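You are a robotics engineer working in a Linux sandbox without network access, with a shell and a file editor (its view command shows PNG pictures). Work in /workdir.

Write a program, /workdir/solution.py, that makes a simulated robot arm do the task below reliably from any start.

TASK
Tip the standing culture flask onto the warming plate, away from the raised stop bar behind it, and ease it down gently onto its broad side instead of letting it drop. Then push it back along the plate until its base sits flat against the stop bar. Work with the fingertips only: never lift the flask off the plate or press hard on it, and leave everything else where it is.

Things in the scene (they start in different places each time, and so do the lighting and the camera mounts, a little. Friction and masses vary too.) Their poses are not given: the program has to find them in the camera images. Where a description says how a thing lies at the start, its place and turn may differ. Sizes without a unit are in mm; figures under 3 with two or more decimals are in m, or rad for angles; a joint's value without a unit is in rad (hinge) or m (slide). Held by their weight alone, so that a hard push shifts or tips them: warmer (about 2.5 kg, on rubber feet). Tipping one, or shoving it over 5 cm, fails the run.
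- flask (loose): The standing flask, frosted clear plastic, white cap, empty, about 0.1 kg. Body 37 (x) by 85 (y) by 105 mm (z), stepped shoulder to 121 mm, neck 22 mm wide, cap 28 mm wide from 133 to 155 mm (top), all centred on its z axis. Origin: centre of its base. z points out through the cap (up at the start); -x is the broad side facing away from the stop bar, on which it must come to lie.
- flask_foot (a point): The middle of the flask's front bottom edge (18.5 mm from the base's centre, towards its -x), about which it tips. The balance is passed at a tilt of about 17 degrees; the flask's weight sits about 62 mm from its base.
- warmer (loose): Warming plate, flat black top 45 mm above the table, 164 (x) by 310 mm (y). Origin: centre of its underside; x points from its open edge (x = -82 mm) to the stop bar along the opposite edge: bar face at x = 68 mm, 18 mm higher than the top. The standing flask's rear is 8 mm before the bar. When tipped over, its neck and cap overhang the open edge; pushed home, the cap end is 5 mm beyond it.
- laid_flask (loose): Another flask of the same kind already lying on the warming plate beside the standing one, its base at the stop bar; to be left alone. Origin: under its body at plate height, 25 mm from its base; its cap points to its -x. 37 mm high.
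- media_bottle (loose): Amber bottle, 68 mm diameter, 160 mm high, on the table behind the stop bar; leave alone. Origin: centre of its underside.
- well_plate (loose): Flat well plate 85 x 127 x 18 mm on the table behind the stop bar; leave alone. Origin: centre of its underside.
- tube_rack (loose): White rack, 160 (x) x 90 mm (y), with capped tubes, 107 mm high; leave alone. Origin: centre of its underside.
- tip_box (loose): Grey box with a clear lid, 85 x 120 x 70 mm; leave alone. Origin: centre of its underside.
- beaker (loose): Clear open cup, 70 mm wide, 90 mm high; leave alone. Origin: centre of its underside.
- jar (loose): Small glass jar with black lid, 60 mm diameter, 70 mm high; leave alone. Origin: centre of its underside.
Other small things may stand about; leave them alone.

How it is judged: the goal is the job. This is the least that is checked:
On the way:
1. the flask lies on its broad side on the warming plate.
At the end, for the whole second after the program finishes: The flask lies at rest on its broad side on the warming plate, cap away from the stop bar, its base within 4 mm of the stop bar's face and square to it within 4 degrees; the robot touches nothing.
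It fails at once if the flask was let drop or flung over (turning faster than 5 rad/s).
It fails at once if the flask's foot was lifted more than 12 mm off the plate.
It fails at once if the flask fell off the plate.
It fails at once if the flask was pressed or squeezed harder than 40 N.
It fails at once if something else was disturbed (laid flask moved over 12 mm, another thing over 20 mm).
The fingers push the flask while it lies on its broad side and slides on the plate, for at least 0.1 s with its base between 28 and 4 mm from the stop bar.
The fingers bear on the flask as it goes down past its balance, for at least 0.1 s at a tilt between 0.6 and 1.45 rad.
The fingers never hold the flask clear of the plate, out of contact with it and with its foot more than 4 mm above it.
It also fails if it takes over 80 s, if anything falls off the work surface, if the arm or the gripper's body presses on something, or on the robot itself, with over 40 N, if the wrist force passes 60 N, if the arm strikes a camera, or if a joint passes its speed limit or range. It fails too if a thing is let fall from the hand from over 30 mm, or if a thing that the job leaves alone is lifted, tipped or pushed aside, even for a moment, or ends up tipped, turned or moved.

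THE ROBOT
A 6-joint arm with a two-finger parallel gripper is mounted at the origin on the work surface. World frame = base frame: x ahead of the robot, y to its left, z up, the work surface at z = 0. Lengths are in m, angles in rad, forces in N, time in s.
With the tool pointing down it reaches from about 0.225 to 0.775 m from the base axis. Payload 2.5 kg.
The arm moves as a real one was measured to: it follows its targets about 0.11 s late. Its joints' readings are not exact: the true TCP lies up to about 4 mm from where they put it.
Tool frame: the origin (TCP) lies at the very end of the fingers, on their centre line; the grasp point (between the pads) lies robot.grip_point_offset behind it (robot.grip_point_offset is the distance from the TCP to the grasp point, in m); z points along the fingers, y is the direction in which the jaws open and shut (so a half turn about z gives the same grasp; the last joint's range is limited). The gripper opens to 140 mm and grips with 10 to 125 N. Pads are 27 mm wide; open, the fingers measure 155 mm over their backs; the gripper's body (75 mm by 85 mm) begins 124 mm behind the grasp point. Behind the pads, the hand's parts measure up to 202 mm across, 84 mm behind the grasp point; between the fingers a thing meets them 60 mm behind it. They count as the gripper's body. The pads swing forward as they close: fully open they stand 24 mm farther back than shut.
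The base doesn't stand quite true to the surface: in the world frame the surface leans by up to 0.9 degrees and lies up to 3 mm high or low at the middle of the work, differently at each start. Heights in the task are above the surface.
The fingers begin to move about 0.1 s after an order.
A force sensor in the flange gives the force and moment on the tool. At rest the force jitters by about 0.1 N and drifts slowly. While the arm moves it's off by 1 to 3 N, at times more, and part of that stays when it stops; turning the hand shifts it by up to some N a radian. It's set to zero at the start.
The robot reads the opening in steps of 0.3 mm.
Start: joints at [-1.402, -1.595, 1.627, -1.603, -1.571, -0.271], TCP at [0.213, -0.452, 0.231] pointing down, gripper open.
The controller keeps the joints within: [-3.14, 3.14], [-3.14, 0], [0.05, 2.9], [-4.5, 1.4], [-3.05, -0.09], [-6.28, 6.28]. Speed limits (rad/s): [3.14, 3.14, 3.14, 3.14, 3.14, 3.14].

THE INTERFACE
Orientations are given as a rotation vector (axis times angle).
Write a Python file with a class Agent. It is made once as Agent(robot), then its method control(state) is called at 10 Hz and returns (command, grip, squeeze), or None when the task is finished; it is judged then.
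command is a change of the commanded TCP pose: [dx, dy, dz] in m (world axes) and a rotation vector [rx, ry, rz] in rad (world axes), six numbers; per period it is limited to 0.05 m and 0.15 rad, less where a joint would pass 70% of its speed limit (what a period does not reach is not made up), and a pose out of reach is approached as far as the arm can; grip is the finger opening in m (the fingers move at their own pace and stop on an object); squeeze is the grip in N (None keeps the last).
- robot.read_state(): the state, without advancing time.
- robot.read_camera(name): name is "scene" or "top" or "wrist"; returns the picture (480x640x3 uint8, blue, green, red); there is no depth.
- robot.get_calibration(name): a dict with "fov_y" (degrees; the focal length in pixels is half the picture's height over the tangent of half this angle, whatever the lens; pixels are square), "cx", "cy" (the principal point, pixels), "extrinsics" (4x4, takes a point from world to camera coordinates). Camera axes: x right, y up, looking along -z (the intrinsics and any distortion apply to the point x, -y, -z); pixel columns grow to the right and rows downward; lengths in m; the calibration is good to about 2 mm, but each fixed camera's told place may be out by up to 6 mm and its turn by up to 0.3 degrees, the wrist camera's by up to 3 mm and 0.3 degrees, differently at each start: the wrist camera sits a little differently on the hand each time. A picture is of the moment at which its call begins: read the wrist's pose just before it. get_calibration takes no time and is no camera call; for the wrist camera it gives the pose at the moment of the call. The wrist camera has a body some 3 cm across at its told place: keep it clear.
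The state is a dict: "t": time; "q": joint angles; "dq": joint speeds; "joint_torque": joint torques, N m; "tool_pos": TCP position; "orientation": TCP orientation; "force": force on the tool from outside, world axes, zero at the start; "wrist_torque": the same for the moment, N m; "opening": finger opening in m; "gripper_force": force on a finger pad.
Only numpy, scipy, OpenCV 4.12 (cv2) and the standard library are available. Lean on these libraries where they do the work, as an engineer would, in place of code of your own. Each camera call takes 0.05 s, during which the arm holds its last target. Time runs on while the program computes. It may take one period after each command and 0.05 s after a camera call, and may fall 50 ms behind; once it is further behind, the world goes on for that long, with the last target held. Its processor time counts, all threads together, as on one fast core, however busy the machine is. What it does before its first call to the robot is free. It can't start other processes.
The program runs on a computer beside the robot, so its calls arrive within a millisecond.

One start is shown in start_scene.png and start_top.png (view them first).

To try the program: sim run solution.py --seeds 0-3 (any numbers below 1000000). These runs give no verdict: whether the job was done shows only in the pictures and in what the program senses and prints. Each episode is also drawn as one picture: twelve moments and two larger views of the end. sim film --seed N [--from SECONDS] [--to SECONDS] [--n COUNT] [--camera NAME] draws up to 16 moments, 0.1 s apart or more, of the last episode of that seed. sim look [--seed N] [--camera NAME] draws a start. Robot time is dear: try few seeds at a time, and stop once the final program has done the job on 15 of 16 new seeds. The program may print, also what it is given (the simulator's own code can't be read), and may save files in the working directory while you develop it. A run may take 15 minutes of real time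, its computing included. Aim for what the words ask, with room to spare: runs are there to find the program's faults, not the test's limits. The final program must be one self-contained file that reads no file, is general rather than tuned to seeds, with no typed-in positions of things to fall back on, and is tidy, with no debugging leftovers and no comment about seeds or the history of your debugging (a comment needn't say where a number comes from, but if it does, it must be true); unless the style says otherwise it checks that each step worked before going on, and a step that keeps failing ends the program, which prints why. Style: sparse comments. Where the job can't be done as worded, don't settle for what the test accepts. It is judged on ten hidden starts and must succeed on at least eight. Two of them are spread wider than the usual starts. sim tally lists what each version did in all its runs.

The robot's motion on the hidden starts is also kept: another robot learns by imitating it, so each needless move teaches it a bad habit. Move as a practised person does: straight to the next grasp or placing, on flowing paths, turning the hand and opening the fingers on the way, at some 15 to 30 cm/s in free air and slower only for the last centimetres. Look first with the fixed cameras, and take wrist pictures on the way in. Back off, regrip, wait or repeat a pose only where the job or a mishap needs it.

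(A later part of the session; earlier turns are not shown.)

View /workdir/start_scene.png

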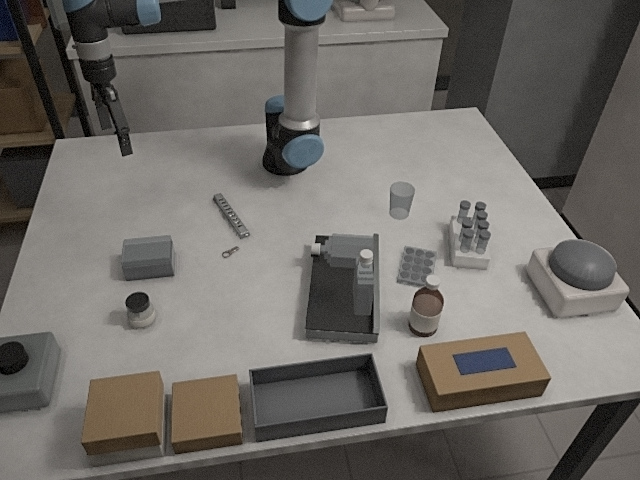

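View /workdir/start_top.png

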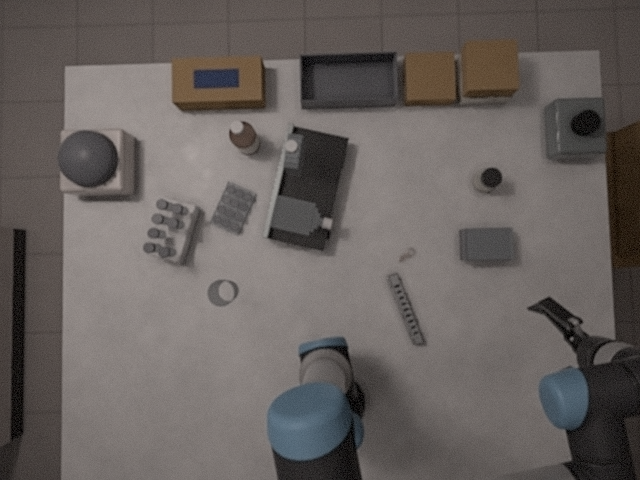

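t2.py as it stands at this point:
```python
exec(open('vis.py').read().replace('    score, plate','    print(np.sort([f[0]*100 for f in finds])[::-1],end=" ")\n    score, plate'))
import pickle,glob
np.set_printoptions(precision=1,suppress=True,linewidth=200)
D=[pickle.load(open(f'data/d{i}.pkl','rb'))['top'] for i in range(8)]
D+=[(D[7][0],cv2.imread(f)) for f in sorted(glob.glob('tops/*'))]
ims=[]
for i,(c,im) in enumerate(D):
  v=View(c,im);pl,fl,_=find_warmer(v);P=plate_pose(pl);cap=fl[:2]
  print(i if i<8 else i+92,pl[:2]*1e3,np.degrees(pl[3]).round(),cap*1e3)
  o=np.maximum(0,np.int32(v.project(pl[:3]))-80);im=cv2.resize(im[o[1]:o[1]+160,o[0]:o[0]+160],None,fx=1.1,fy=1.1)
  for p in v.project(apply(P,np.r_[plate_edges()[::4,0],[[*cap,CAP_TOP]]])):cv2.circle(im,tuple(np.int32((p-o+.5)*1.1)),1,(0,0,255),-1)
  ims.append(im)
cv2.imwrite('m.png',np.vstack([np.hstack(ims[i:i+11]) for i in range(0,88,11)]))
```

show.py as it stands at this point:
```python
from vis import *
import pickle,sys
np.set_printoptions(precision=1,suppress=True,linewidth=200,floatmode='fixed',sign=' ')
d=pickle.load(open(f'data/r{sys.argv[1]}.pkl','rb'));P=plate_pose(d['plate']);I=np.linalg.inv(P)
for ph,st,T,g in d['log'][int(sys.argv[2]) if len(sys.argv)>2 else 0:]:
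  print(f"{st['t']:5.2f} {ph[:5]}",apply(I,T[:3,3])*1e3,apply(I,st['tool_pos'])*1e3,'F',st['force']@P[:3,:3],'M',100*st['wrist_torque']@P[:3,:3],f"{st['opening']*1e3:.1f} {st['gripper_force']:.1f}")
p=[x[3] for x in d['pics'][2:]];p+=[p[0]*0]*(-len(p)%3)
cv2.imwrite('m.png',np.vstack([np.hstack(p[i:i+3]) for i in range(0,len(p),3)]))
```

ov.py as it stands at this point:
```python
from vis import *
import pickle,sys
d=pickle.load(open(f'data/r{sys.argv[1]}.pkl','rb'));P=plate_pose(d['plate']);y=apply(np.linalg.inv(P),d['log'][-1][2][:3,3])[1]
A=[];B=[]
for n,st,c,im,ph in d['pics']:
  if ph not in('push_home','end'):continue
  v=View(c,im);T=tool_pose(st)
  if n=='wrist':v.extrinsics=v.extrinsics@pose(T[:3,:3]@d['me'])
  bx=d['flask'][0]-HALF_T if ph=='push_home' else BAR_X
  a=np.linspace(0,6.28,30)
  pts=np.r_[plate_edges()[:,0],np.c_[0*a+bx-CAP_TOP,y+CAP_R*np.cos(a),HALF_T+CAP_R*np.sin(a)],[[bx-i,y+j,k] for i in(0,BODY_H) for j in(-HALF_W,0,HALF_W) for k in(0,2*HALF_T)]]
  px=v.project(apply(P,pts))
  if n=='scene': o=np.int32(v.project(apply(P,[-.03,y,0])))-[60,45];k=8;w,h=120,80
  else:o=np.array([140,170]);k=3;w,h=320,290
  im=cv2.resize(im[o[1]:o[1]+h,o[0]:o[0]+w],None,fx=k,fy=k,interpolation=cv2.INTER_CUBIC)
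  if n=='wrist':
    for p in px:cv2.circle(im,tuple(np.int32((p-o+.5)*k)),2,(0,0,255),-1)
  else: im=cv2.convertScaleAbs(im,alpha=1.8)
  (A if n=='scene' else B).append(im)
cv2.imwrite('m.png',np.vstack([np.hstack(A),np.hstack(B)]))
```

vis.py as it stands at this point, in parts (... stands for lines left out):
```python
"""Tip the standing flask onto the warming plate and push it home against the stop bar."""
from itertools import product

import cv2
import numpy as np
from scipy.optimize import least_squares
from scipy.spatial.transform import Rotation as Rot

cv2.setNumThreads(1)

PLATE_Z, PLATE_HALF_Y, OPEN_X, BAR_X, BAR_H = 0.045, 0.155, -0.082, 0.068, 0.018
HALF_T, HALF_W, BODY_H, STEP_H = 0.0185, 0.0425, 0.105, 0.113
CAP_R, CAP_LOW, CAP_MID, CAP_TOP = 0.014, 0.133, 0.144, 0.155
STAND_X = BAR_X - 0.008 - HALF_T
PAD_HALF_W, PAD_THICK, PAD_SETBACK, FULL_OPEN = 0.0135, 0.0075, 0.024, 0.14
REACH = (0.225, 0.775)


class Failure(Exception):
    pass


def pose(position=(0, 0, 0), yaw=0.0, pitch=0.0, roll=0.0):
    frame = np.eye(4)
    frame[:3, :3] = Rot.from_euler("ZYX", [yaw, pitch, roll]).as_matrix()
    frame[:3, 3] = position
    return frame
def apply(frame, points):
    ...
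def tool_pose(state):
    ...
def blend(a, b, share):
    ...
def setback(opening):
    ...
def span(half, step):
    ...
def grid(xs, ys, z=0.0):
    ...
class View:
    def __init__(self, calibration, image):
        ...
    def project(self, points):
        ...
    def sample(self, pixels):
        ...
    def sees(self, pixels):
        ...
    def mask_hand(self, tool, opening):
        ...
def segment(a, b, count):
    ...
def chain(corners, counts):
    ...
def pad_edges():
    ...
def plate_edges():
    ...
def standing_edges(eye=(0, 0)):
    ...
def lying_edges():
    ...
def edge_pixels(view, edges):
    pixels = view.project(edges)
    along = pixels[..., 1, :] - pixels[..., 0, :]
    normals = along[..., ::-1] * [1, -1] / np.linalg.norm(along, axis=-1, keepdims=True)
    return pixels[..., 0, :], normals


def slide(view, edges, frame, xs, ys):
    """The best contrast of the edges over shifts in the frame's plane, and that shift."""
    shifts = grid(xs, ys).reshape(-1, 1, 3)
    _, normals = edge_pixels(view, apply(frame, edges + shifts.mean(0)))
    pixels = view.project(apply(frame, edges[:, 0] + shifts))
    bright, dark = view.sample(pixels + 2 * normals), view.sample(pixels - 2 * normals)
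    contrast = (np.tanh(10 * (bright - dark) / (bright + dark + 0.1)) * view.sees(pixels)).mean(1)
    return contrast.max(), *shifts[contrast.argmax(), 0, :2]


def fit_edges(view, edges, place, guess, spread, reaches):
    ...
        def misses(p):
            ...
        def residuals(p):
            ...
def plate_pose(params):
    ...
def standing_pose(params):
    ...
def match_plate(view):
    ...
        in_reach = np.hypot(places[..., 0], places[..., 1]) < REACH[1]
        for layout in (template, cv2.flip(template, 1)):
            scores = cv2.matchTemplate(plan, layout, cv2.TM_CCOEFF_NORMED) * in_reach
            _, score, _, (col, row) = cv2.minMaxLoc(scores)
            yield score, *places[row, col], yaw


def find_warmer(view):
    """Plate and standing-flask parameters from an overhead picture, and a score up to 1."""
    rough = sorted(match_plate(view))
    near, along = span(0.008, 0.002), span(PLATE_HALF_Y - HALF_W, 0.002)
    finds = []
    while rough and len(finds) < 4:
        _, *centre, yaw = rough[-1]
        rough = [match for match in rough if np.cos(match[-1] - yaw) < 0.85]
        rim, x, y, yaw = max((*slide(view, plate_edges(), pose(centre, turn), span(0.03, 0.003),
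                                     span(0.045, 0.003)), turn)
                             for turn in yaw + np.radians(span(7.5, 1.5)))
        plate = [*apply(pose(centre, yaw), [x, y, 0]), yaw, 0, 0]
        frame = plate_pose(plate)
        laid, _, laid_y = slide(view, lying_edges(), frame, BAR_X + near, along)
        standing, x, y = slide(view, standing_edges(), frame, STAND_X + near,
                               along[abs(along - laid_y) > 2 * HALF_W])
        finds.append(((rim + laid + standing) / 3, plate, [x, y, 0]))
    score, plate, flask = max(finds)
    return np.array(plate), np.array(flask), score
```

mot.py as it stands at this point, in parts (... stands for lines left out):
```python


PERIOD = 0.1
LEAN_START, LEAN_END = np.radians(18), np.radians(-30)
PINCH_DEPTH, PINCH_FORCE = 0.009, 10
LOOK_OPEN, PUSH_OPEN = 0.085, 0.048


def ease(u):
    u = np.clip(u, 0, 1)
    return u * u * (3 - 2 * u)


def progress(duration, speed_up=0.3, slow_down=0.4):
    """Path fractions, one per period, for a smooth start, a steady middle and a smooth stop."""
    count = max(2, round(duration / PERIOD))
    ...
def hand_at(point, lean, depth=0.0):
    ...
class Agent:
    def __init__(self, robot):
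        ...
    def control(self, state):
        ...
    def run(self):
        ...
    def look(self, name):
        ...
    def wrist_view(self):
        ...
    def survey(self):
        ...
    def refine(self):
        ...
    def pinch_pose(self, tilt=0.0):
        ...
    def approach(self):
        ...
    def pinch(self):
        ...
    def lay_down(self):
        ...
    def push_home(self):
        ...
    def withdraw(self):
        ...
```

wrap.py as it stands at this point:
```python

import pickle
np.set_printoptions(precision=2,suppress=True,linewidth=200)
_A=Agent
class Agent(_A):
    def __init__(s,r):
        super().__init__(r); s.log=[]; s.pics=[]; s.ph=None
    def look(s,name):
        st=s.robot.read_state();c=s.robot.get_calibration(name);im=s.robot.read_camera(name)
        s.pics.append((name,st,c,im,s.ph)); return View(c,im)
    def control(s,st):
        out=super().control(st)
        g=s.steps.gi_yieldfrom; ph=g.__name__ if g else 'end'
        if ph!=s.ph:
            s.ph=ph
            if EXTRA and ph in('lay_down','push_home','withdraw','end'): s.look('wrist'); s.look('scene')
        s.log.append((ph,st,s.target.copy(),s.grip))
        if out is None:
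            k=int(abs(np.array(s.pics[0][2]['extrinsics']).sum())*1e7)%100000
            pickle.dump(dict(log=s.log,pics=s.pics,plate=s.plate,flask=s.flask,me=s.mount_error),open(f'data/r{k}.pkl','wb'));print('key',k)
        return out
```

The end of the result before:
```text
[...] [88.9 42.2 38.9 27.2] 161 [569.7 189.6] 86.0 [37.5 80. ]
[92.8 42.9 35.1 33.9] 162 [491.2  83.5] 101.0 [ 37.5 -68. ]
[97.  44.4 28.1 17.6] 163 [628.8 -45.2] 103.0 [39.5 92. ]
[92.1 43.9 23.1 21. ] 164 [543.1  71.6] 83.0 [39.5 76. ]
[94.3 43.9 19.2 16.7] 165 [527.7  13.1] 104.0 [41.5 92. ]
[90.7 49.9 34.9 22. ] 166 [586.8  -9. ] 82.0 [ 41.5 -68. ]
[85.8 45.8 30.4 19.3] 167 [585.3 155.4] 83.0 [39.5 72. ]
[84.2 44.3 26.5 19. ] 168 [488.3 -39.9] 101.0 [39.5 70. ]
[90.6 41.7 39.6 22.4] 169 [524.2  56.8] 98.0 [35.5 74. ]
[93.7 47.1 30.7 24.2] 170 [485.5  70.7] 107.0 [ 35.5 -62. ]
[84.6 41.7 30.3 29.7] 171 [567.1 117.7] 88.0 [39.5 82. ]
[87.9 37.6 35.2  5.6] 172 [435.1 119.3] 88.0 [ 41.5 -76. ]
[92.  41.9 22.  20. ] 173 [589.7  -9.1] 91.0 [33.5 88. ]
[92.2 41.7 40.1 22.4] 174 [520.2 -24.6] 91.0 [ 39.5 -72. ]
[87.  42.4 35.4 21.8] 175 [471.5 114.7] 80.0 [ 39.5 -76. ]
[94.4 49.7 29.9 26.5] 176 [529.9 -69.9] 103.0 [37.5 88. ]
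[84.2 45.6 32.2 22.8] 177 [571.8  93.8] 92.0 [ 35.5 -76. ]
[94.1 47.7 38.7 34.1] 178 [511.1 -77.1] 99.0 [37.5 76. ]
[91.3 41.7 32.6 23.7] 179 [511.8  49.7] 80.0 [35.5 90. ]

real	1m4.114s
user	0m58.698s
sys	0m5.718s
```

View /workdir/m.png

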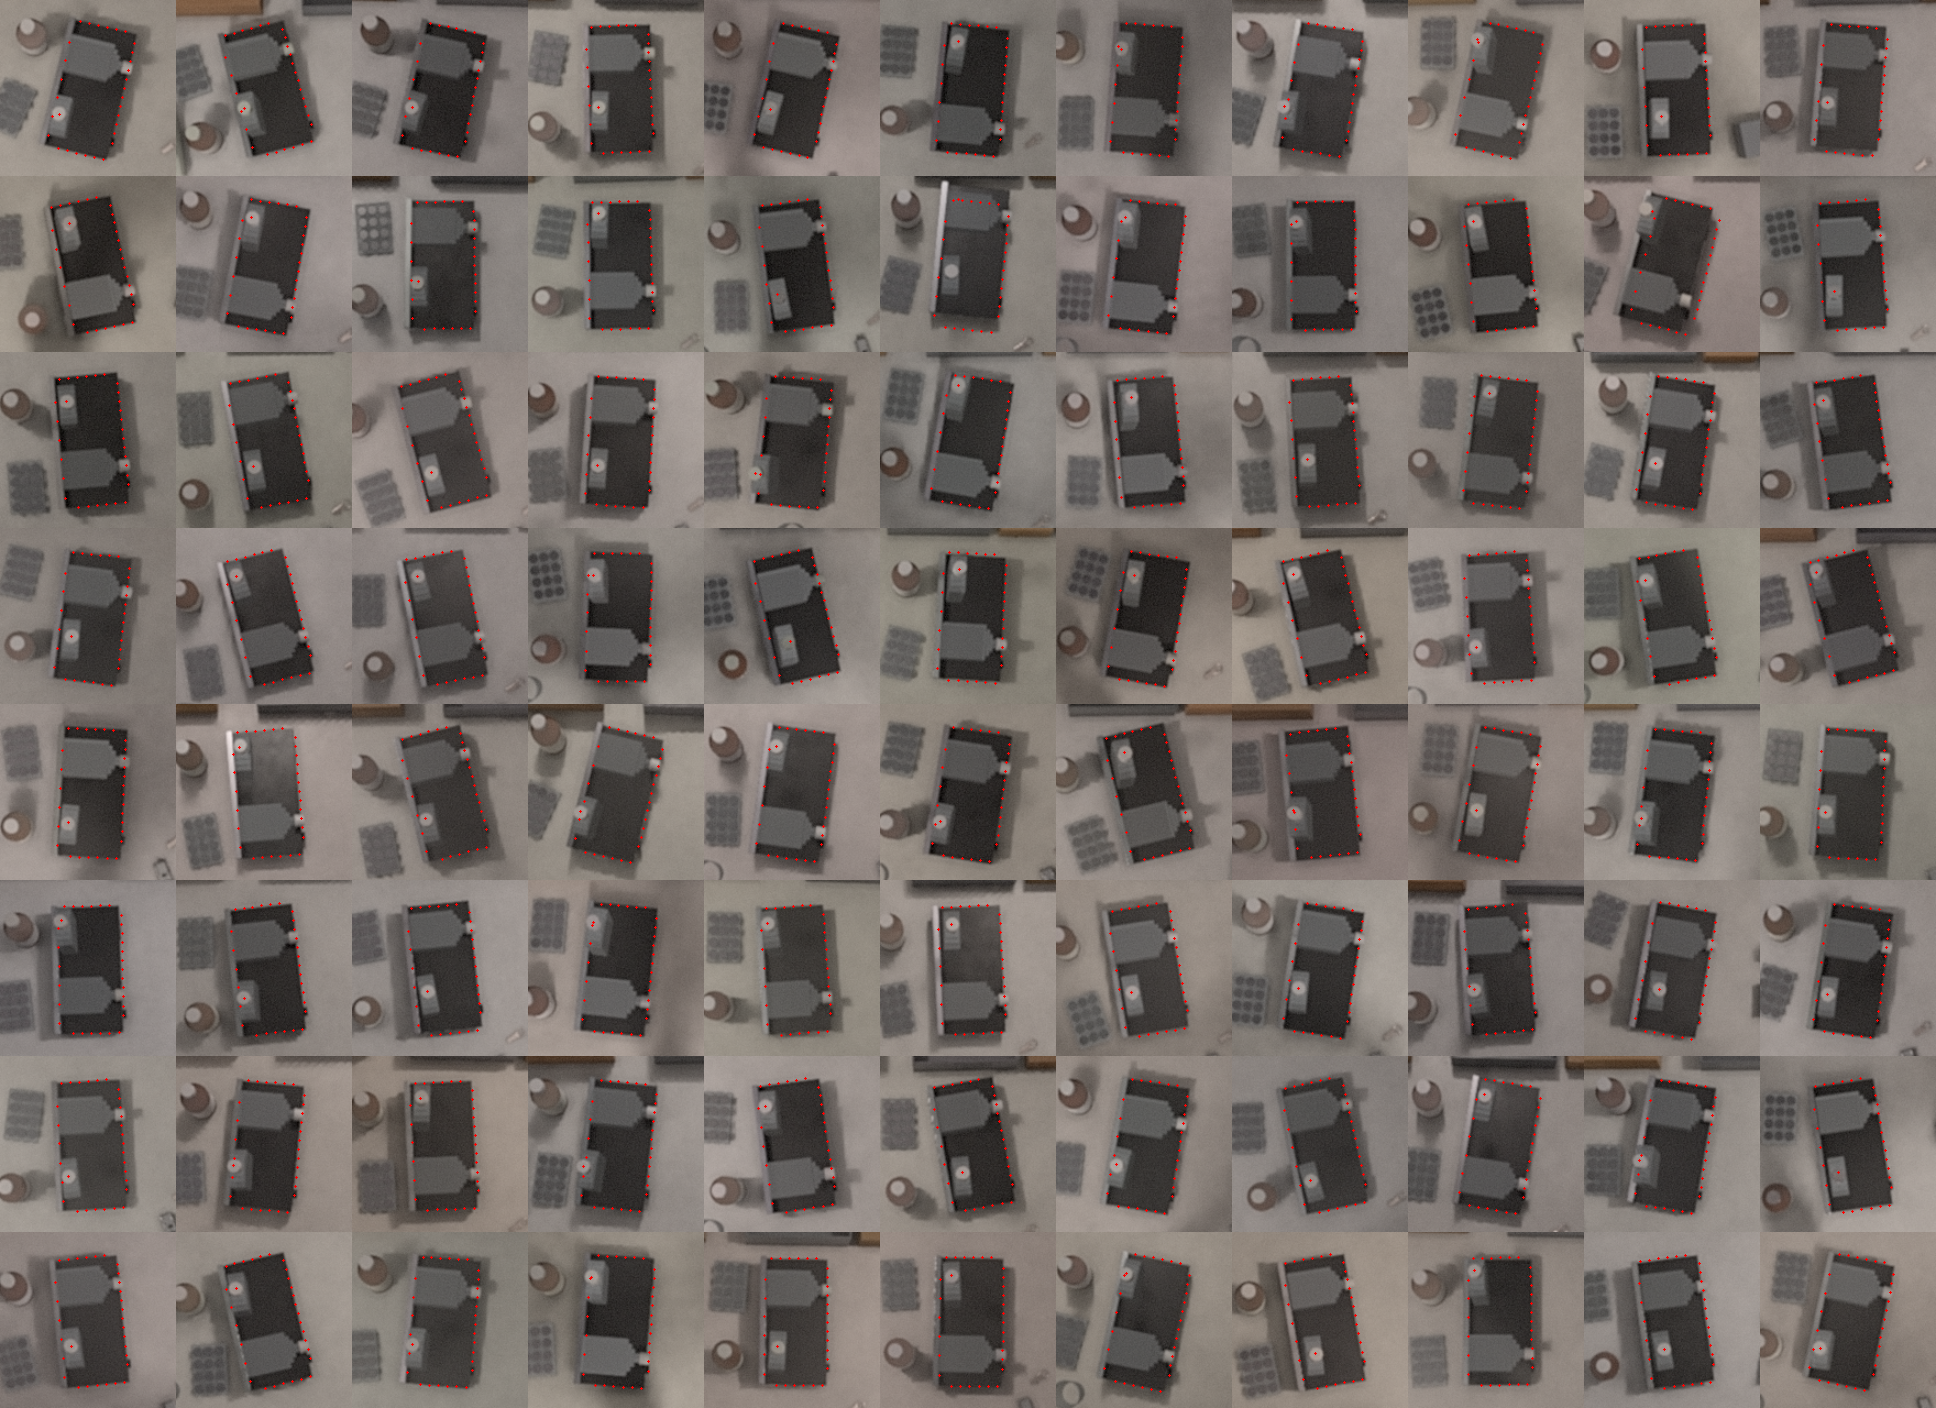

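```bash
cd /workdir; python3 - <<'E'
s=open('vis.py').read()
s=s[:s.index("def find_warmer")]+'''def find_warmer(view):
    """Plate and standing-flask parameters from an overhead picture, and a score up to 1."""
    rough = sorted(match_plate(view))
    step = 0.003
    xs, ys = span(0.03, step), span(PLATE_HALF_Y, step)
    lane = round(PLATE_HALF_Y / 2 / step)
    finds = []
    for _ in range(4):
        _, *centre, yaw = rough[-1]
        rough = [match for match in rough if np.cos(match[-1] - yaw) < 0.85]
        yaw = max(yaw + np.radians(span(7.5, 1.5)), key=lambda turn: contrast_map(
            view, plate_edges()[::2], pose(centre, turn), xs, span(0.045, step)).max())
        rim, laid, standing = (
            contrast_map(view, edges, pose(centre, yaw), xs + x, ys)
            for edges, x in ((plate_edges(), 0), (lying_edges(), BAR_X), (standing_edges(), STAND_X)))
        laid, standing = maximum_filter(laid, (3, 19)), maximum_filter(standing, (5, 19))
        for side in (1, -1):
            total = rim + np.roll(laid, side * lane, 1) + np.roll(standing, -side * lane, 1)
            place = apply(pose(centre, yaw), grid(xs, ys).reshape(-1, 3)[total.argmax()])
            finds.append((total.max() / 3, [*place, yaw, 0, 0], side))
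    score, plate, side = max(finds)
    flask = best_shift(view, standing_edges(), plate_pose(plate), STAND_X + span(0.01, 0.001),
                       side * PLATE_HALF_Y / 2 + span(0.04, 0.001))
    return np.array(plate), flask, score
'''
s=s.replace('''def slide(view, edges, frame, xs, ys):
    """The best contrast of the edges over shifts in the frame's plane, and that shift."""''','''def contrast_map(view, edges, frame, xs, ys):
    """The edges' mean contrast for each shift in the frame's plane."""''')
s=s.replace('''    contrast = (np.tanh(10 * (bright - dark) / (bright + dark + 0.1)) * view.sees(pixels)).mean(1)
    return contrast.max(), *shifts[contrast.argmax(), 0, :2]
''','''    contrast = np.tanh(7 * (bright - dark) / (bright + dark + 0.1)) * view.sees(pixels)
    return contrast.mean(1).reshape(len(xs), len(ys))


def best_shift(view, edges, frame, xs, ys):
    return grid(xs, ys).reshape(-1, 3)[contrast_map(view, edges, frame, xs, ys).argmax()]
''').replace("from scipy.opt","from scipy.ndimage import maximum_filter\nfrom scipy.opt")
open('vis.py','w').write(s)
E
python3 t2.py > t2.out; sort t2.out | head -12; echo; sort -k2 t2.out | tail -4; grep -E ' (108|112|118|107|137) \[' t2.out
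cat > mot.py <<'E'


def ease(u):
    u = np.clip(u, 0, 1)
    return u * u * (3 - 2 * u)


def progress(duration, speed_up=0.4, slow_down=0.4):
    """Path fractions, one per period: a smooth start, a steady middle and a smooth stop."""
    count = max(2, round(duration / PERIOD))
    u = (np.arange(count) + 0.5) / count
    speed = np.sin(np.pi / 2 * np.minimum(1, np.minimum(u / speed_up, (1 - u) / slow_down)))
    return np.cumsum(speed) / speed.sum()


def hand_at(point, lean, depth=0.0):
    return pose(point, pitch=np.pi + lean) @ pose([0, 0, depth])


class Agent:
    def __init__(self, robot):
        self.robot = robot
        self.grip = FULL_OPEN
        self.steps = self.run()

    def control(self, state):
        self.state = state
        try:
            target = next(self.steps)
        except StopIteration:
            return None
        except Failure as why:
            print(f"Stopped: {why}.")
            return None
        shift = target[:3, 3] - self.target[:3, 3]
        turn = Rot.from_matrix(target[:3, :3] @ self.target[:3, :3].T).as_rotvec()
        self.target = target
        return np.r_[shift, turn], self.grip, PINCH_FORCE

    def run(self):
        self.target = tool_pose(self.state)
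        self.survey()
        yield from self.approach()
        yield from self.pinch()
        yield from self.lay_down()
        yield from self.let_go()
        yield from self.push_home()
        yield from self.withdraw()

    def look(self, name):
        return View(self.robot.get_calibration(name), self.robot.read_camera(name))

    def wrist_view(self):
        state = self.robot.read_state()
        view, tool = self.look("wrist"), tool_pose(state)
        view.extrinsics = view.extrinsics @ pose(tool[:3, :3] @ self.mount_error)
        view.mask_hand(tool, state["opening"])
        return view

    def survey(self):
        for _ in range(3):
            self.plate, self.flask, score = find_warmer(self.look("top"))
            if score > 0.5:
                break
        else:
            raise Failure("the top camera shows no warmer with a standing flask")
        # The open pads are a known target, which reveals how the wrist camera sits on the hand.
        self.mount_error, _ = fit_edges(self.look("wrist"), pad_edges(), lambda p: self.target @ pose(p),
                                        [0, 0, 0], [0.003] * 3, (12, 4, 2))

    def refine(self):
        view, near = self.wrist_view(), span(0.018, 0.003)
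        frame = plate_pose(self.plate)
        centre = apply(frame, best_shift(view, plate_edges(), frame, near, near))
        plate, plate_fit = fit_edges(view, plate_edges(), plate_pose, [*centre, self.plate[3], 0, 0],
                                     [0.01, 0.01, 0.005, 0.03, 0.002, 0.002], (8, 4, 2))
        frame, near = plate_pose(plate), span(0.012, 0.0015)
        guess = best_shift(view, standing_edges(), frame, self.flask[0] + near, self.flask[1] + near)
        eye = np.linalg.inv(view.extrinsics @ frame @ standing_pose(guess))[:3, 3]
        flask, flask_fit = fit_edges(view, standing_edges(eye), lambda p: frame @ standing_pose(p),
                                     [*guess[:2], self.flask[2]], [0.003, 0.003, 0.1], (6, 3, 2))
        print('refine',plate[:3]*1e3,np.degrees(plate[3:]),round(plate_fit,2),flask[:2]*1e3,np.degrees(flask[2]).round(2),round(flask_fit,2))
        if min(plate_fit, flask_fit) < 0.5:
            return False
        self.plate, self.flask = plate, flask
        return True

    def pinch_pose(self, share=0.0):
        """The hand on the cap, with the flask this share of the way down about its foot.

        The hand first turns with the flask, then less than it, so that the cap swivels
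        between the pads and the foot is kept down. The flask is squared to the bar on the way.
        """
        squaring = -self.flask[2] * ease((share - 0.2) / 0.6)
        foot = standing_pose(self.flask) @ pose([-HALF_T, 0, -CAP_CREEP * share ** 2], squaring)
        cap = apply(pose(pitch=-share * np.pi / 2), [HALF_T, 0, CAP_MID])
        sweep = LEAN_START - LEAN_END
        lean = LEAN_END + sweep * max(0, 1 - share) ** (np.pi / 2 / sweep)
        return plate_pose(self.plate) @ foot @ hand_at(cap, lean, PINCH_DEPTH)

    def approach(self):
        start, goal = self.target, self.pinch_pose()
        duration = 1.2 + np.linalg.norm(goal[:3, 3] - start[:3, 3]) / 0.26
        looks, seen = [0.09, 0.05], False
        for u in progress(duration, 0.2, 0.55):
            goal = blend(goal, self.pinch_pose(), 0.5)
            a, d = start[:3, 3], goal[:3, 3]
            b, c = (a + d) / 2 + [0, 0, 0.04], d + [0, 0, 0.13]
            target = blend(start, goal, ease(u / 0.9))
            target[:3, 3] = (1 - u) ** 3 * a + 3 * u * (1 - u) * ((1 - u) * b + u * c) + u ** 3 * d
            self.grip = LOOK_OPEN if looks else PUSH_OPEN
            yield target
            if looks and np.linalg.norm(self.state["tool_pos"] - d) < looks[0]:
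                looks.pop(0)
                seen = self.refine() or seen

    def pinch(self):
        self.grip = 2 * CAP_R - 0.008
        for _ in range(20):
            before = self.state["opening"]
            yield self.pinch_pose()
            if abs(self.state["opening"] - before) < 0.0005 and before < 2 * CAP_R + 0.004:
                break

    def lay_down(self):
        for u in progress(3.2, 0.3, 0.6):
            yield self.pinch_pose(u)
        yield self.target
        yield self.target

    def let_go(self):
        self.grip = PUSH_OPEN
        for _ in range(4):
            yield self.target

    def push_home(self):
        plate = plate_pose(self.plate)
        x, y, z = apply(np.linalg.inv(plate), self.target[:3, 3])
        home = BAR_X - STEP_H - PAD_HALF_W * np.cos(LEAN_END) - setback(PUSH_OPEN) * np.sin(LEAN_END)
        rest = self.state["force"] @ plate[:3, 0]
        x0, speed = x, 0
        while rest - self.state["force"] @ plate[:3, 0] < 4 and x < home + 0.008:
            speed = min(speed + 0.025, 0.07, max(0.006, 4 * (home - x)))
            x += speed * PERIOD
            yield plate @ hand_at([x, y, z + (0.016 - z) * ease((x - x0) / 0.02)], LEAN_END)
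        print('stop', 1e3*(apply(np.linalg.inv(plate), self.state['tool_pos'])[0]-home))

    def withdraw(self):
        start = self.target
        for u in progress(0.9):
            yield start @ pose([0, 0, -0.08 * u])
E
python3 - <<'E'
s=open('/workdir/vis.py').read()
s=s.replace("\n\nclass Failure",'''
PERIOD = 0.1
LEAN_START, LEAN_END = np.radians(18), np.radians(-30)
PINCH_DEPTH, PINCH_FORCE, CAP_CREEP = 0.009, 10, 0.0
LOOK_OPEN, PUSH_OPEN = 0.085, 0.048


class Failure''',1)
open('/workdir/vis.py','w').write(s)
w=open('/workdir/wrap.py').read()
w=w.replace("'lay_down','push_home','withdraw','end'): s.look('wrist'); s.look('scene')","'lay_down','let_go','push_home','end'): s.look('wrist'); s.look('scene')\n        elif EXTRA and ph=='lay_down' and len(s.log)%3==0: s.look('scene')")
open('/workdir/wrap.py','w').write(w)
E
(cat vis.py mot.py; echo EXTRA=1; cat wrap.py) > dev.py; sim run dev.py --seeds 135-137
```

```text
[69.3 54.2 46.5 34.9 24.1 22.5 16.1 14.8] 137 [604.1  71.3] 96.0 [ 40.5 -66.5]
[72.2 61.2 32.9 30.9 15.9 13.8 13.5 12.8] 100 [577.  160.1] 80.0 [ 39.5 -68.5]
[74.5 60.7 34.2 34.  27.  25.1 24.2 21.8] 171 [567.1 117.7] 88.0 [39.5 82.5]
[75.8 60.4 37.6 34.9 30.9 28.  25.9 25.5] 7 [572.7 170.3] 83.0 [42.5 75.5]
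[76.  65.8 38.  36.1 24.6 24.5 23.5 22.7] 112 [567.9 148.3] 80.0 [ 38.5 -75.5]
[76.3 59.6 37.7 34.6 22.8 21.6 20.7 18.9] 118 [492.4 213.4] 88.0 [44.5 89.5]
[76.8 58.8 37.  33.7 30.  26.6 25.7 25.3] 143 [624.4 166.8] 99.0 [43.5 76.5]
[77.3 64.5 35.5 35.1 32.8 32.7 25.8 20.7] 150 [562.7 157.1] 85.0 [ 40.5 -66.5]
[77.4 62.  42.2 35.  30.5 27.4 19.9 18.2] 147 [545.9 137.5] 95.0 [ 32.5 -75.5]
[77.5 63.7 40.7 31.6 30.8 27.7 20.1 19.6] 135 [595.8 123. ] 107.0 [ 34.5 -73.5]
[78.1 69.1 32.  29.2 24.8 24.8 23.6 21.9] 108 [596.9 -59.1] 85.0 [39.5 81.5]
[78.2 66.9 38.1 36.7 29.2 27.2 15.6 14.9] 177 [571.8  93.8] 92.0 [ 35.5 -76.5]

[87.5 75.4 36.1 36.  33.1 30.9 20.3 17.1] 103 [508.  -93.8] 103.0 [ 41.5 -73.5]
[86.7 75.4 42.9 33.7 14.6 14.3 14.2 12.3] 120 [572.1 -82.9] 96.0 [ 35.5 -66.5]
[85.4 76.2 35.9 35.3 31.8 31.1 20.4 19.9] 174 [520.2 -24.6] 91.0 [ 38.5 -71.5]
[93.4 77.6 36.1 31.4 28.4 24.4 24.4 22.8] 114 [479.1  -2.3] 98.0 [ 38.5 -68.5]
[83.3 64.9 41.  32.8 30.5 25.1 25.  24.6] 107 [535.   39.7] 99.0 [36.5 84.5]
[78.1 69.1 32.  29.2 24.8 24.8 23.6 21.9] 108 [596.9 -59.1] 85.0 [39.5 81.5]
[76.  65.8 38.  36.1 24.6 24.5 23.5 22.7] 112 [567.9 148.3] 80.0 [ 38.5 -75.5]
[76.3 59.6 37.7 34.6 22.8 21.6 20.7 18.9] 118 [492.4 213.4] 88.0 [44.5 89.5]
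[69.3 54.2 46.5 34.9 24.1 22.5 16.1 14.8] 137 [604.1  71.3] 96.0 [ 40.5 -66.5]
seed 135: ran (13.81 s, 0.36 s of it while the program computed)
  peaks (forces smoothed over 0.04 s; joint_speed as a share of its limit): {'wrist_N': 4.84, 'joint_speed': 0.31}
  printed:
    refine [604.03  93.13  38.52] [104.25   0.02   0.  ] 0.8 [ 44.89 -85.24] -1.47 0.58
    refine [604.36  92.95  38.82] [104.24   0.06   0.05] 0.85 [ 42.52 -84.6 ] -0.04 0.72
    stop 1.751373040507778
    key 41767
seed 136: ran (13.42 s, 0.57 s of it while the program computed)
  peaks (forces smoothed over 0.04 s; joint_speed as a share of its limit): {'wrist_N': 6.61, 'joint_speed': 0.41}
  printed:
    refine [509.93  10.75  40.05] [86.53 -0.01  0.05] 0.79 [41.52 81.98] -2.85 0.81
    refine [509.97  10.47  39.8 ] [86.54  0.02  0.06] 0.83 [41.52 82.03] -2.74 0.67
    stop 2.194149838635098
    key 17518
seed 137: ran (13.81 s, 0.36 s of it while the program computed)
  peaks (forces smoothed over 0.04 s; joint_speed as a share of its limit): {'wrist_N': 4.91, 'joint_speed': 0.33}
  printed:
    refine [589.28  61.62  41.99] [93.62  0.01 -0.01] 0.84 [ 42.04 -77.68] -1.65 0.64
    refine [589.3   61.67  41.88] [93.66  0.08 -0.03] 0.85 [ 42.42 -77.29] -0.91 0.5
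    stop 2.3525352261815207
    key 45041
seed 135 drawn, picture: /workdir/pics/film_14_135.png
seed 136 drawn, picture: /workdir/pics/film_14_136.png
seed 137 drawn, picture: /workdir/pics/film_14_137.png
3 run
```

```bash
cd /workdir; cat > ov.py <<'E'
from vis import *
import pickle,sys
rows=[]
for key in sys.argv[1:]:
 d=pickle.load(open(f'data/r{key}.pkl','rb'));P=plate_pose(d['plate']);y=apply(np.linalg.inv(P),d['log'][-1][2][:3,3])[1]
 B=[]
 for n,st,c,im,ph in d['pics']:
  if n!='wrist' or ph not in('approach','let_go','push_home'):continue
  v=View(c,im);T=tool_pose(st);v.extrinsics=v.extrinsics@pose(T[:3,:3]@d['me'])
  bx=d['flask'][0]-HALF_T;a=np.linspace(0,6.28,30)
  pts=np.r_[plate_edges()[:,0],np.c_[0*a+bx-CAP_TOP,y+CAP_R*np.cos(a),HALF_T+CAP_R*np.sin(a)],[[bx-i,y+j,k] for i in(0,BODY_H) for j in(-HALF_W,-.02,0,HALF_W) for k in(0,2*HALF_T)]]
  if ph=='approach':pts=apply(standing_pose(d['flask']),standing_edges()[:,0])
  px=v.project(apply(P,pts));o=np.array([190,225]);k=3;w,h=160,210
  im=cv2.resize(im[o[1]:o[1]+h,o[0]:o[0]+w],None,fx=k,fy=k,interpolation=cv2.INTER_CUBIC)
  for p in px:cv2.circle(im,tuple(np.int32((p-o+.5)*k)),1,(0,0,255),-1)
  B.append(im)
 rows.append(np.hstack(B))
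cv2.imwrite('m.png',np.vstack(rows))
E
python3 show.py 41767 40 | cut -c1-130; python3 ov.py 41767 17518 45041
```

View /workdir/m.png

```text
 4.56 appro [ 39.7 -84.6 135.4] [ 39.7 -84.5 137.4] F [ 0.8 -0.4 -1.3] M [  1.4 -59.5  -0.9] 48.1 0.0
 4.66 pinch [ 39.7 -84.6 135.4] [ 39.7 -84.6 136.1] F [ 1.4  0.0 -1.6] M [  0.8 -58.9  -1.2] 48.1 0.0
 4.76 pinch [ 39.7 -84.6 135.4] [ 39.7 -84.6 135.5] F [ 1.5 -0.3 -1.3] M [  1.3 -58.2  -0.4] 48.1 0.0
 4.86 pinch [ 39.7 -84.6 135.4] [ 39.7 -84.6 135.5] F [ 0.6 -0.5  0.2] M [  2.5 -29.3   2.4] 27.1 14.0
 4.96 lay_d [ 38.9 -84.6 135.5] [ 39.7 -84.6 135.5] F [ 1.2  0.3 -0.7] M [ 13.1 -53.0  -1.7] 27.1 13.7
 5.16 lay_d [ 36.5 -84.6 135.8] [ 39.6 -84.6 135.5] F [ 1.8  0.0 -0.6] M [ 12.3 -57.2  -1.9] 27.1 13.7
 5.31 lay_d [ 32.6 -84.6 136.1] [ 38.7 -84.6 135.6] F [ 1.5  0.5 -0.9] M [  9.3 -60.3  -1.6] 27.1 13.7
 5.41 lay_d [ 27.2 -84.6 136.3] [ 36.4 -84.5 135.7] F [ 2.0 -0.1 -0.4] M [ 13.9 -56.2  -2.8] 27.1 13.7
 5.51 lay_d [ 20.5 -84.6 136.3] [ 32.5 -84.6 136.0] F [ 2.1 -1.3  0.1] M [ 12.5 -50.8  -2.9] 27.1 13.7
 5.66 lay_d [ 12.7 -84.6 135.9] [ 26.4 -84.5 136.2] F [ 3.0 -0.1 -0.5] M [ 11.9 -54.9  -1.7] 27.1 13.8
 5.76 lay_d [  4.0 -84.6 134.9] [ 20.5 -84.6 136.2] F [ 1.7  0.0  0.4] M [ 10.2 -39.2  -2.2] 27.1 13.8
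 5.86 lay_d [ -5.4 -84.6 133.2] [ 12.8 -84.6 135.7] F [ 1.2 -0.5  1.7] M [ 10.0 -34.8  -1.4] 27.1 13.8
 6.01 lay_d [-15.0 -84.6 130.8] [  2.8 -84.5 134.6] F [ 2.7 -1.1  1.6] M [ 12.9 -54.4  -1.8] 27.1 13.8
 6.11 lay_d [-24.5 -84.6 127.5] [ -5.1 -84.6 133.1] F [ 0.6 -0.2  1.3] M [ 14.5 -39.8  -1.7] 27.1 13.9
 6.21 lay_d [-33.9 -84.6 123.6] [-14.7 -84.6 130.7] F [ 1.1  0.3  1.6] M [  6.7 -21.3  -1.5] 27.1 13.9
 6.36 lay_d [-43.0 -84.6 119.0] [-25.7 -84.6 127.1] F [ 2.4 -0.3  2.2] M [ 11.8 -28.1   0.8] 27.1 13.9
 6.46 lay_d [-51.7 -84.6 113.8] [-33.7 -84.7 123.6] F [ 1.7 -0.2  2.1] M [ 11.2   5.5   3.4] 27.1 13.9
 6.56 lay_d [-60.0 -84.6 107.9] [-42.7 -84.6 119.1] F [ 0.6 -0.5  2.8] M [ 11.6  17.7   3.2] 27.1 13.9
 6.71 lay_d [-67.9 -84.6 101.5] [-52.9 -84.6 113.2] F [ 1.7 -0.2  3.9] M [ 20.8  14.1   6.1] 27.1 14.0
 6.81 lay_d [-75.2 -84.6  94.5] [-59.9 -84.7 108.1] F [-0.9 -0.1  3.6] M [ 21.9  42.8   6.7] 27.1 14.0
 6.91 lay_d [-81.8 -84.6  87.3] [-67.8 -84.6 101.7] F [-0.8  0.3  3.5] M [ 19.5  60.4   8.1] 27.1 14.1
 7.06 lay_d [-87.8 -84.6  79.8] [-76.3 -84.6  93.8] F [-0.8  1.0  3.6] M [ 30.3  55.4  13.9] 27.1 14.1
 7.16 lay_d [-93.1 -84.6  72.2] [-81.9 -84.7  87.5] F [-1.7 -1.1  3.8] M [ 24.1  77.3  12.7] 27.1 14.1
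 7.26 lay_d [-97.7 -84.6  64.6] [-87.9 -84.6  80.1] F [-2.2  0.4  2.8] M [ 22.8  92.1  13.3] 27.1 14.2
 7.41 lay_d [-101.6  -84.6   57.1] [-94.0 -84.6  71.4] F [-0.4  1.5  3.4] M [ 22.6  74.0  14.7] 27.1 14.1
 7.51 lay_d [-104.9  -84.6   49.9] [-97.8 -84.7  64.8] F [-0.2  0.8  2.1] M [ 16.6  94.7  11.1] 27.1 14.2
 7.61 lay_d [-107.6  -84.6   43.1] [-101.7  -84.6   57.4] F [-1.4  0.4  0.9] M [ 11.9  97.1  10.4] 27.1 14.1
 7.76 lay_d [-109.8  -84.6   36.7] [-105.5  -84.6   49.1] F [-1.3  0.7  2.9] M [ 15.1  84.4  13.3] 27.1 14.1
 7.86 lay_d [-111.5  -84.6   30.9] [-107.7  -84.6   43.3] F [ 0.8 -0.3  2.0] M [ 10.0  96.2   7.9] 27.1 14.1
 7.96 lay_d [-112.8  -84.6   25.7] [-109.9  -84.6   37.0] F [ 0.0 -0.6  1.2] M [  9.2  98.6   8.3] 27.1 14.1
 8.11 lay_d [-113.8  -84.6   21.2] [-111.8  -84.6   30.3] F [ 0.1 -0.9  1.5] M [ 14.0  90.5  11.8] 27.1 14.1
 8.21 lay_d [-114.5  -84.6   17.5] [-112.9  -84.6   25.9] F [-0.5  0.2  0.6] M [  8.8  98.3   6.9] 27.1 14.1
 8.31 lay_d [-114.9  -84.6   14.5] [-113.8  -84.6   21.5] F [-0.9 -0.0  1.5] M [  6.9  97.8   7.0] 27.1 14.1
 8.46 lay_d [-115.3  -84.6   12.4] [-114.6  -84.6   17.2] F [-0.7  0.4  2.2] M [ 11.5  92.9  10.1] 27.1 14.1
 8.56 lay_d [-115.4  -84.6   11.1] [-115.0  -84.6   14.8] F [-0.3 -0.1  2.0] M [  7.2  97.3   6.9] 27.1 14.1
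 8.66 lay_d [-115.5  -84.6   10.7] [-115.4  -84.6   12.7] F [ 0.1 -0.7  1.2] M [  4.7  99.4   4.7] 27.1 14.1
 8.81 lay_d [-115.5  -84.6   10.7] [-115.6  -84.6   11.2] F [-0.3 -0.7  1.3] M [  8.9  97.8   9.0] 27.1 14.1
 8.91 lay_d [-115.5  -84.6   10.7] [-115.6  -84.6   10.9] F [-0.3 -0.4  1.2] M [  9.9  98.7   8.6] 27.1 14.1
 9.01 let_g [-115.5  -84.6   10.7] [-115.6  -84.6   10.8] F [-0.4 -0.6  1.5] M [ 11.3  96.6   8.6] 27.1 14.1
 9.21 let_g [-115.5  -84.6   10.7] [-115.6  -84.6   10.8] F [-0.4 -0.2  1.3] M [ 11.3  96.4   9.0] 27.1 14.1
 9.31 let_g [-115.5  -84.6   10.7] [-115.5  -84.6   10.7] F [ 0.8 -0.8  0.6] M [  0.1  97.2   0.6] 47.1 0.0
 9.41 let_g [-115.5  -84.6   10.7] [-115.5  -84.6   10.7] F [ 0.7 -0.8  0.2] M [  1.3  96.8   1.3] 48.1 0.0
 9.51 push_ [-113.0  -84.6   10.9] [-115.5  -84.6   10.7] F [ 0.5 -0.6  0.4] M [  0.8  96.6   0.2] 48.1 0.0
 9.71 push_ [-108.0  -84.6   12.4] [-115.0  -84.6   10.7] F [ 0.2 -0.5  0.3] M [   1.5  100.5    0.9] 48.1 0.0
 9.81 push_ [-101.0  -84.6   15.0] [-112.5  -84.6   11.1] F [ 0.7 -0.1  0.5] M [   1.6  102.3    0.3] 48.1 0.0
 9.91 push_ [-94.0 -84.6  16.0] [-107.6  -84.5   12.5] F [ 0.1 -0.2  0.0] M [   0.7  101.8    1.1] 48.1 0.0
10.01 push_ [-87.0 -84.6  16.0] [-101.1  -84.6   14.7] F [ 0.3  0.2 -0.0] M [-0.3 95.8  0.8] 48.1 0.0
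10.11 push_ [-80.0 -84.6  16.0] [-94.2 -84.6  15.8] F [-0.0 -0.7  0.3] M [   0.8  114.9    0.5] 48.1 0.3
10.21 push_ [-73.0 -84.6  16.0] [-87.1 -84.6  16.0] F [ 0.1 -0.7  0.5] M [   0.1  114.1    0.3] 48.1 0.2
10.31 push_ [-66.1 -84.6  16.0] [-80.1 -84.6  16.0] F [ 0.2  0.1 -0.6] M [  1.0 113.0  -0.2] 48.1 0.2
10.41 push_ [-62.0 -84.6  16.0] [-73.2 -84.6  16.0] F [ 0.2  0.2 -1.0] M [  0.1 112.9  -0.2] 48.1 0.2
10.51 push_ [-59.5 -84.6  16.0] [-66.8 -84.6  16.0] F [ 0.7  0.1  0.3] M [ -0.1 109.4   0.9] 48.1 0.2
10.61 push_ [-58.0 -84.6  16.0] [-62.4 -84.6  16.0] F [ 0.7  0.0  0.5] M [   0.8  110.2    1.5] 48.1 0.2
10.71 push_ [-57.1 -84.6  16.0] [-59.8 -84.6  16.0] F [-0.0 -0.7  0.7] M [   0.2  111.8    0.1] 48.1 0.2
10.81 push_ [-56.5 -84.6  16.0] [-58.2 -84.6  16.0] F [-0.5  0.1 -0.1] M [   0.8  111.3    0.7] 48.1 0.2
10.91 push_ [-55.9 -84.6  16.0] [-57.2 -84.6  16.0] F [-0.4 -0.1  0.4] M [   1.7  112.9    0.5] 48.1 0.2
11.01 push_ [-55.3 -84.6  16.0] [-56.6 -84.6  16.0] F [-0.6 -0.1 -0.2] M [   1.5  112.7    0.9] 48.1 0.2
11.11 push_ [-54.7 -84.6  16.0] [-56.0 -84.6  16.0] F [-0.4 -0.3 -0.3] M [   0.8  112.7    0.3] 48.1 0.2
11.21 push_ [-54.1 -84.6  16.0] [-55.4 -84.6  16.0] F [-0.7 -0.1  0.0] M [   1.3  113.2    0.6] 48.1 0.2
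11.31 push_ [-53.5 -84.6  16.0] [-54.8 -84.6  16.0] F [-0.8 -0.6 -0.5] M [   0.9  114.1    0.2] 48.1 0.2
11.41 push_ [-52.9 -84.6  16.0] [-54.3 -84.5  15.9] F [-2.3  0.1  0.1] M [  14.5  156.0    9.8] 48.1 1.0
11.51 withd [-54.3 -84.6  18.3] [-54.0 -84.5  15.9] F [-4.4  0.6  0.3] M [  29.7  216.7   14.5] 48.1 2.1
11.61 withd [-58.0 -84.6  24.9] [-54.1 -84.4  16.4] F [-3.5 -0.1 -0.3] M [  23.8  211.9   11.8] 48.1 1.9
11.71 withd [-63.6 -84.6  34.5] [-54.9 -84.4  19.1] F [ 0.4 -0.5 -0.5] M [   2.3  103.7    1.4] 48.1 0.1
11.81 withd [-69.8 -84.6  45.2] [-58.3 -84.5  25.4] F [ 1.1 -0.6 -0.6] M [  0.5  97.8   1.1] 48.1 0.0
11.91 withd [-76.0 -84.6  56.0] [-63.6 -84.6  34.6] F [ 1.1  1.0 -1.5] M [  0.9  97.5   1.0] 48.1 0.0
12.01 withd [-82.2 -84.6  66.8] [-69.8 -84.6  45.1] F [ 1.6 -0.0 -1.2] M [-0.2 96.3  0.3] 48.1 0.0
12.11 withd [-87.8 -84.6  76.4] [-76.0 -84.7  55.9] F [ 0.2 -0.6  0.8] M [  1.6  96.3   0.4] 48.1 0.0
12.21 withd [-91.6 -84.6  82.9] [-82.1 -84.7  66.5] F [ 1.3  0.6 -0.2] M [-0.0 96.5  0.4] 48.1 0.0
12.31 withd [-92.9 -84.6  85.3] [-87.4 -84.7  75.7] F [ 1.3 -1.0  0.6] M [  0.3  96.4   1.2] 48.1 0.0
12.41 end [-92.9 -84.6  85.3] [-91.1 -84.7  82.0] F [ 1.7 -0.9  0.9] M [ 0.3 96.5 -0.2] 48.1 0.0
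```

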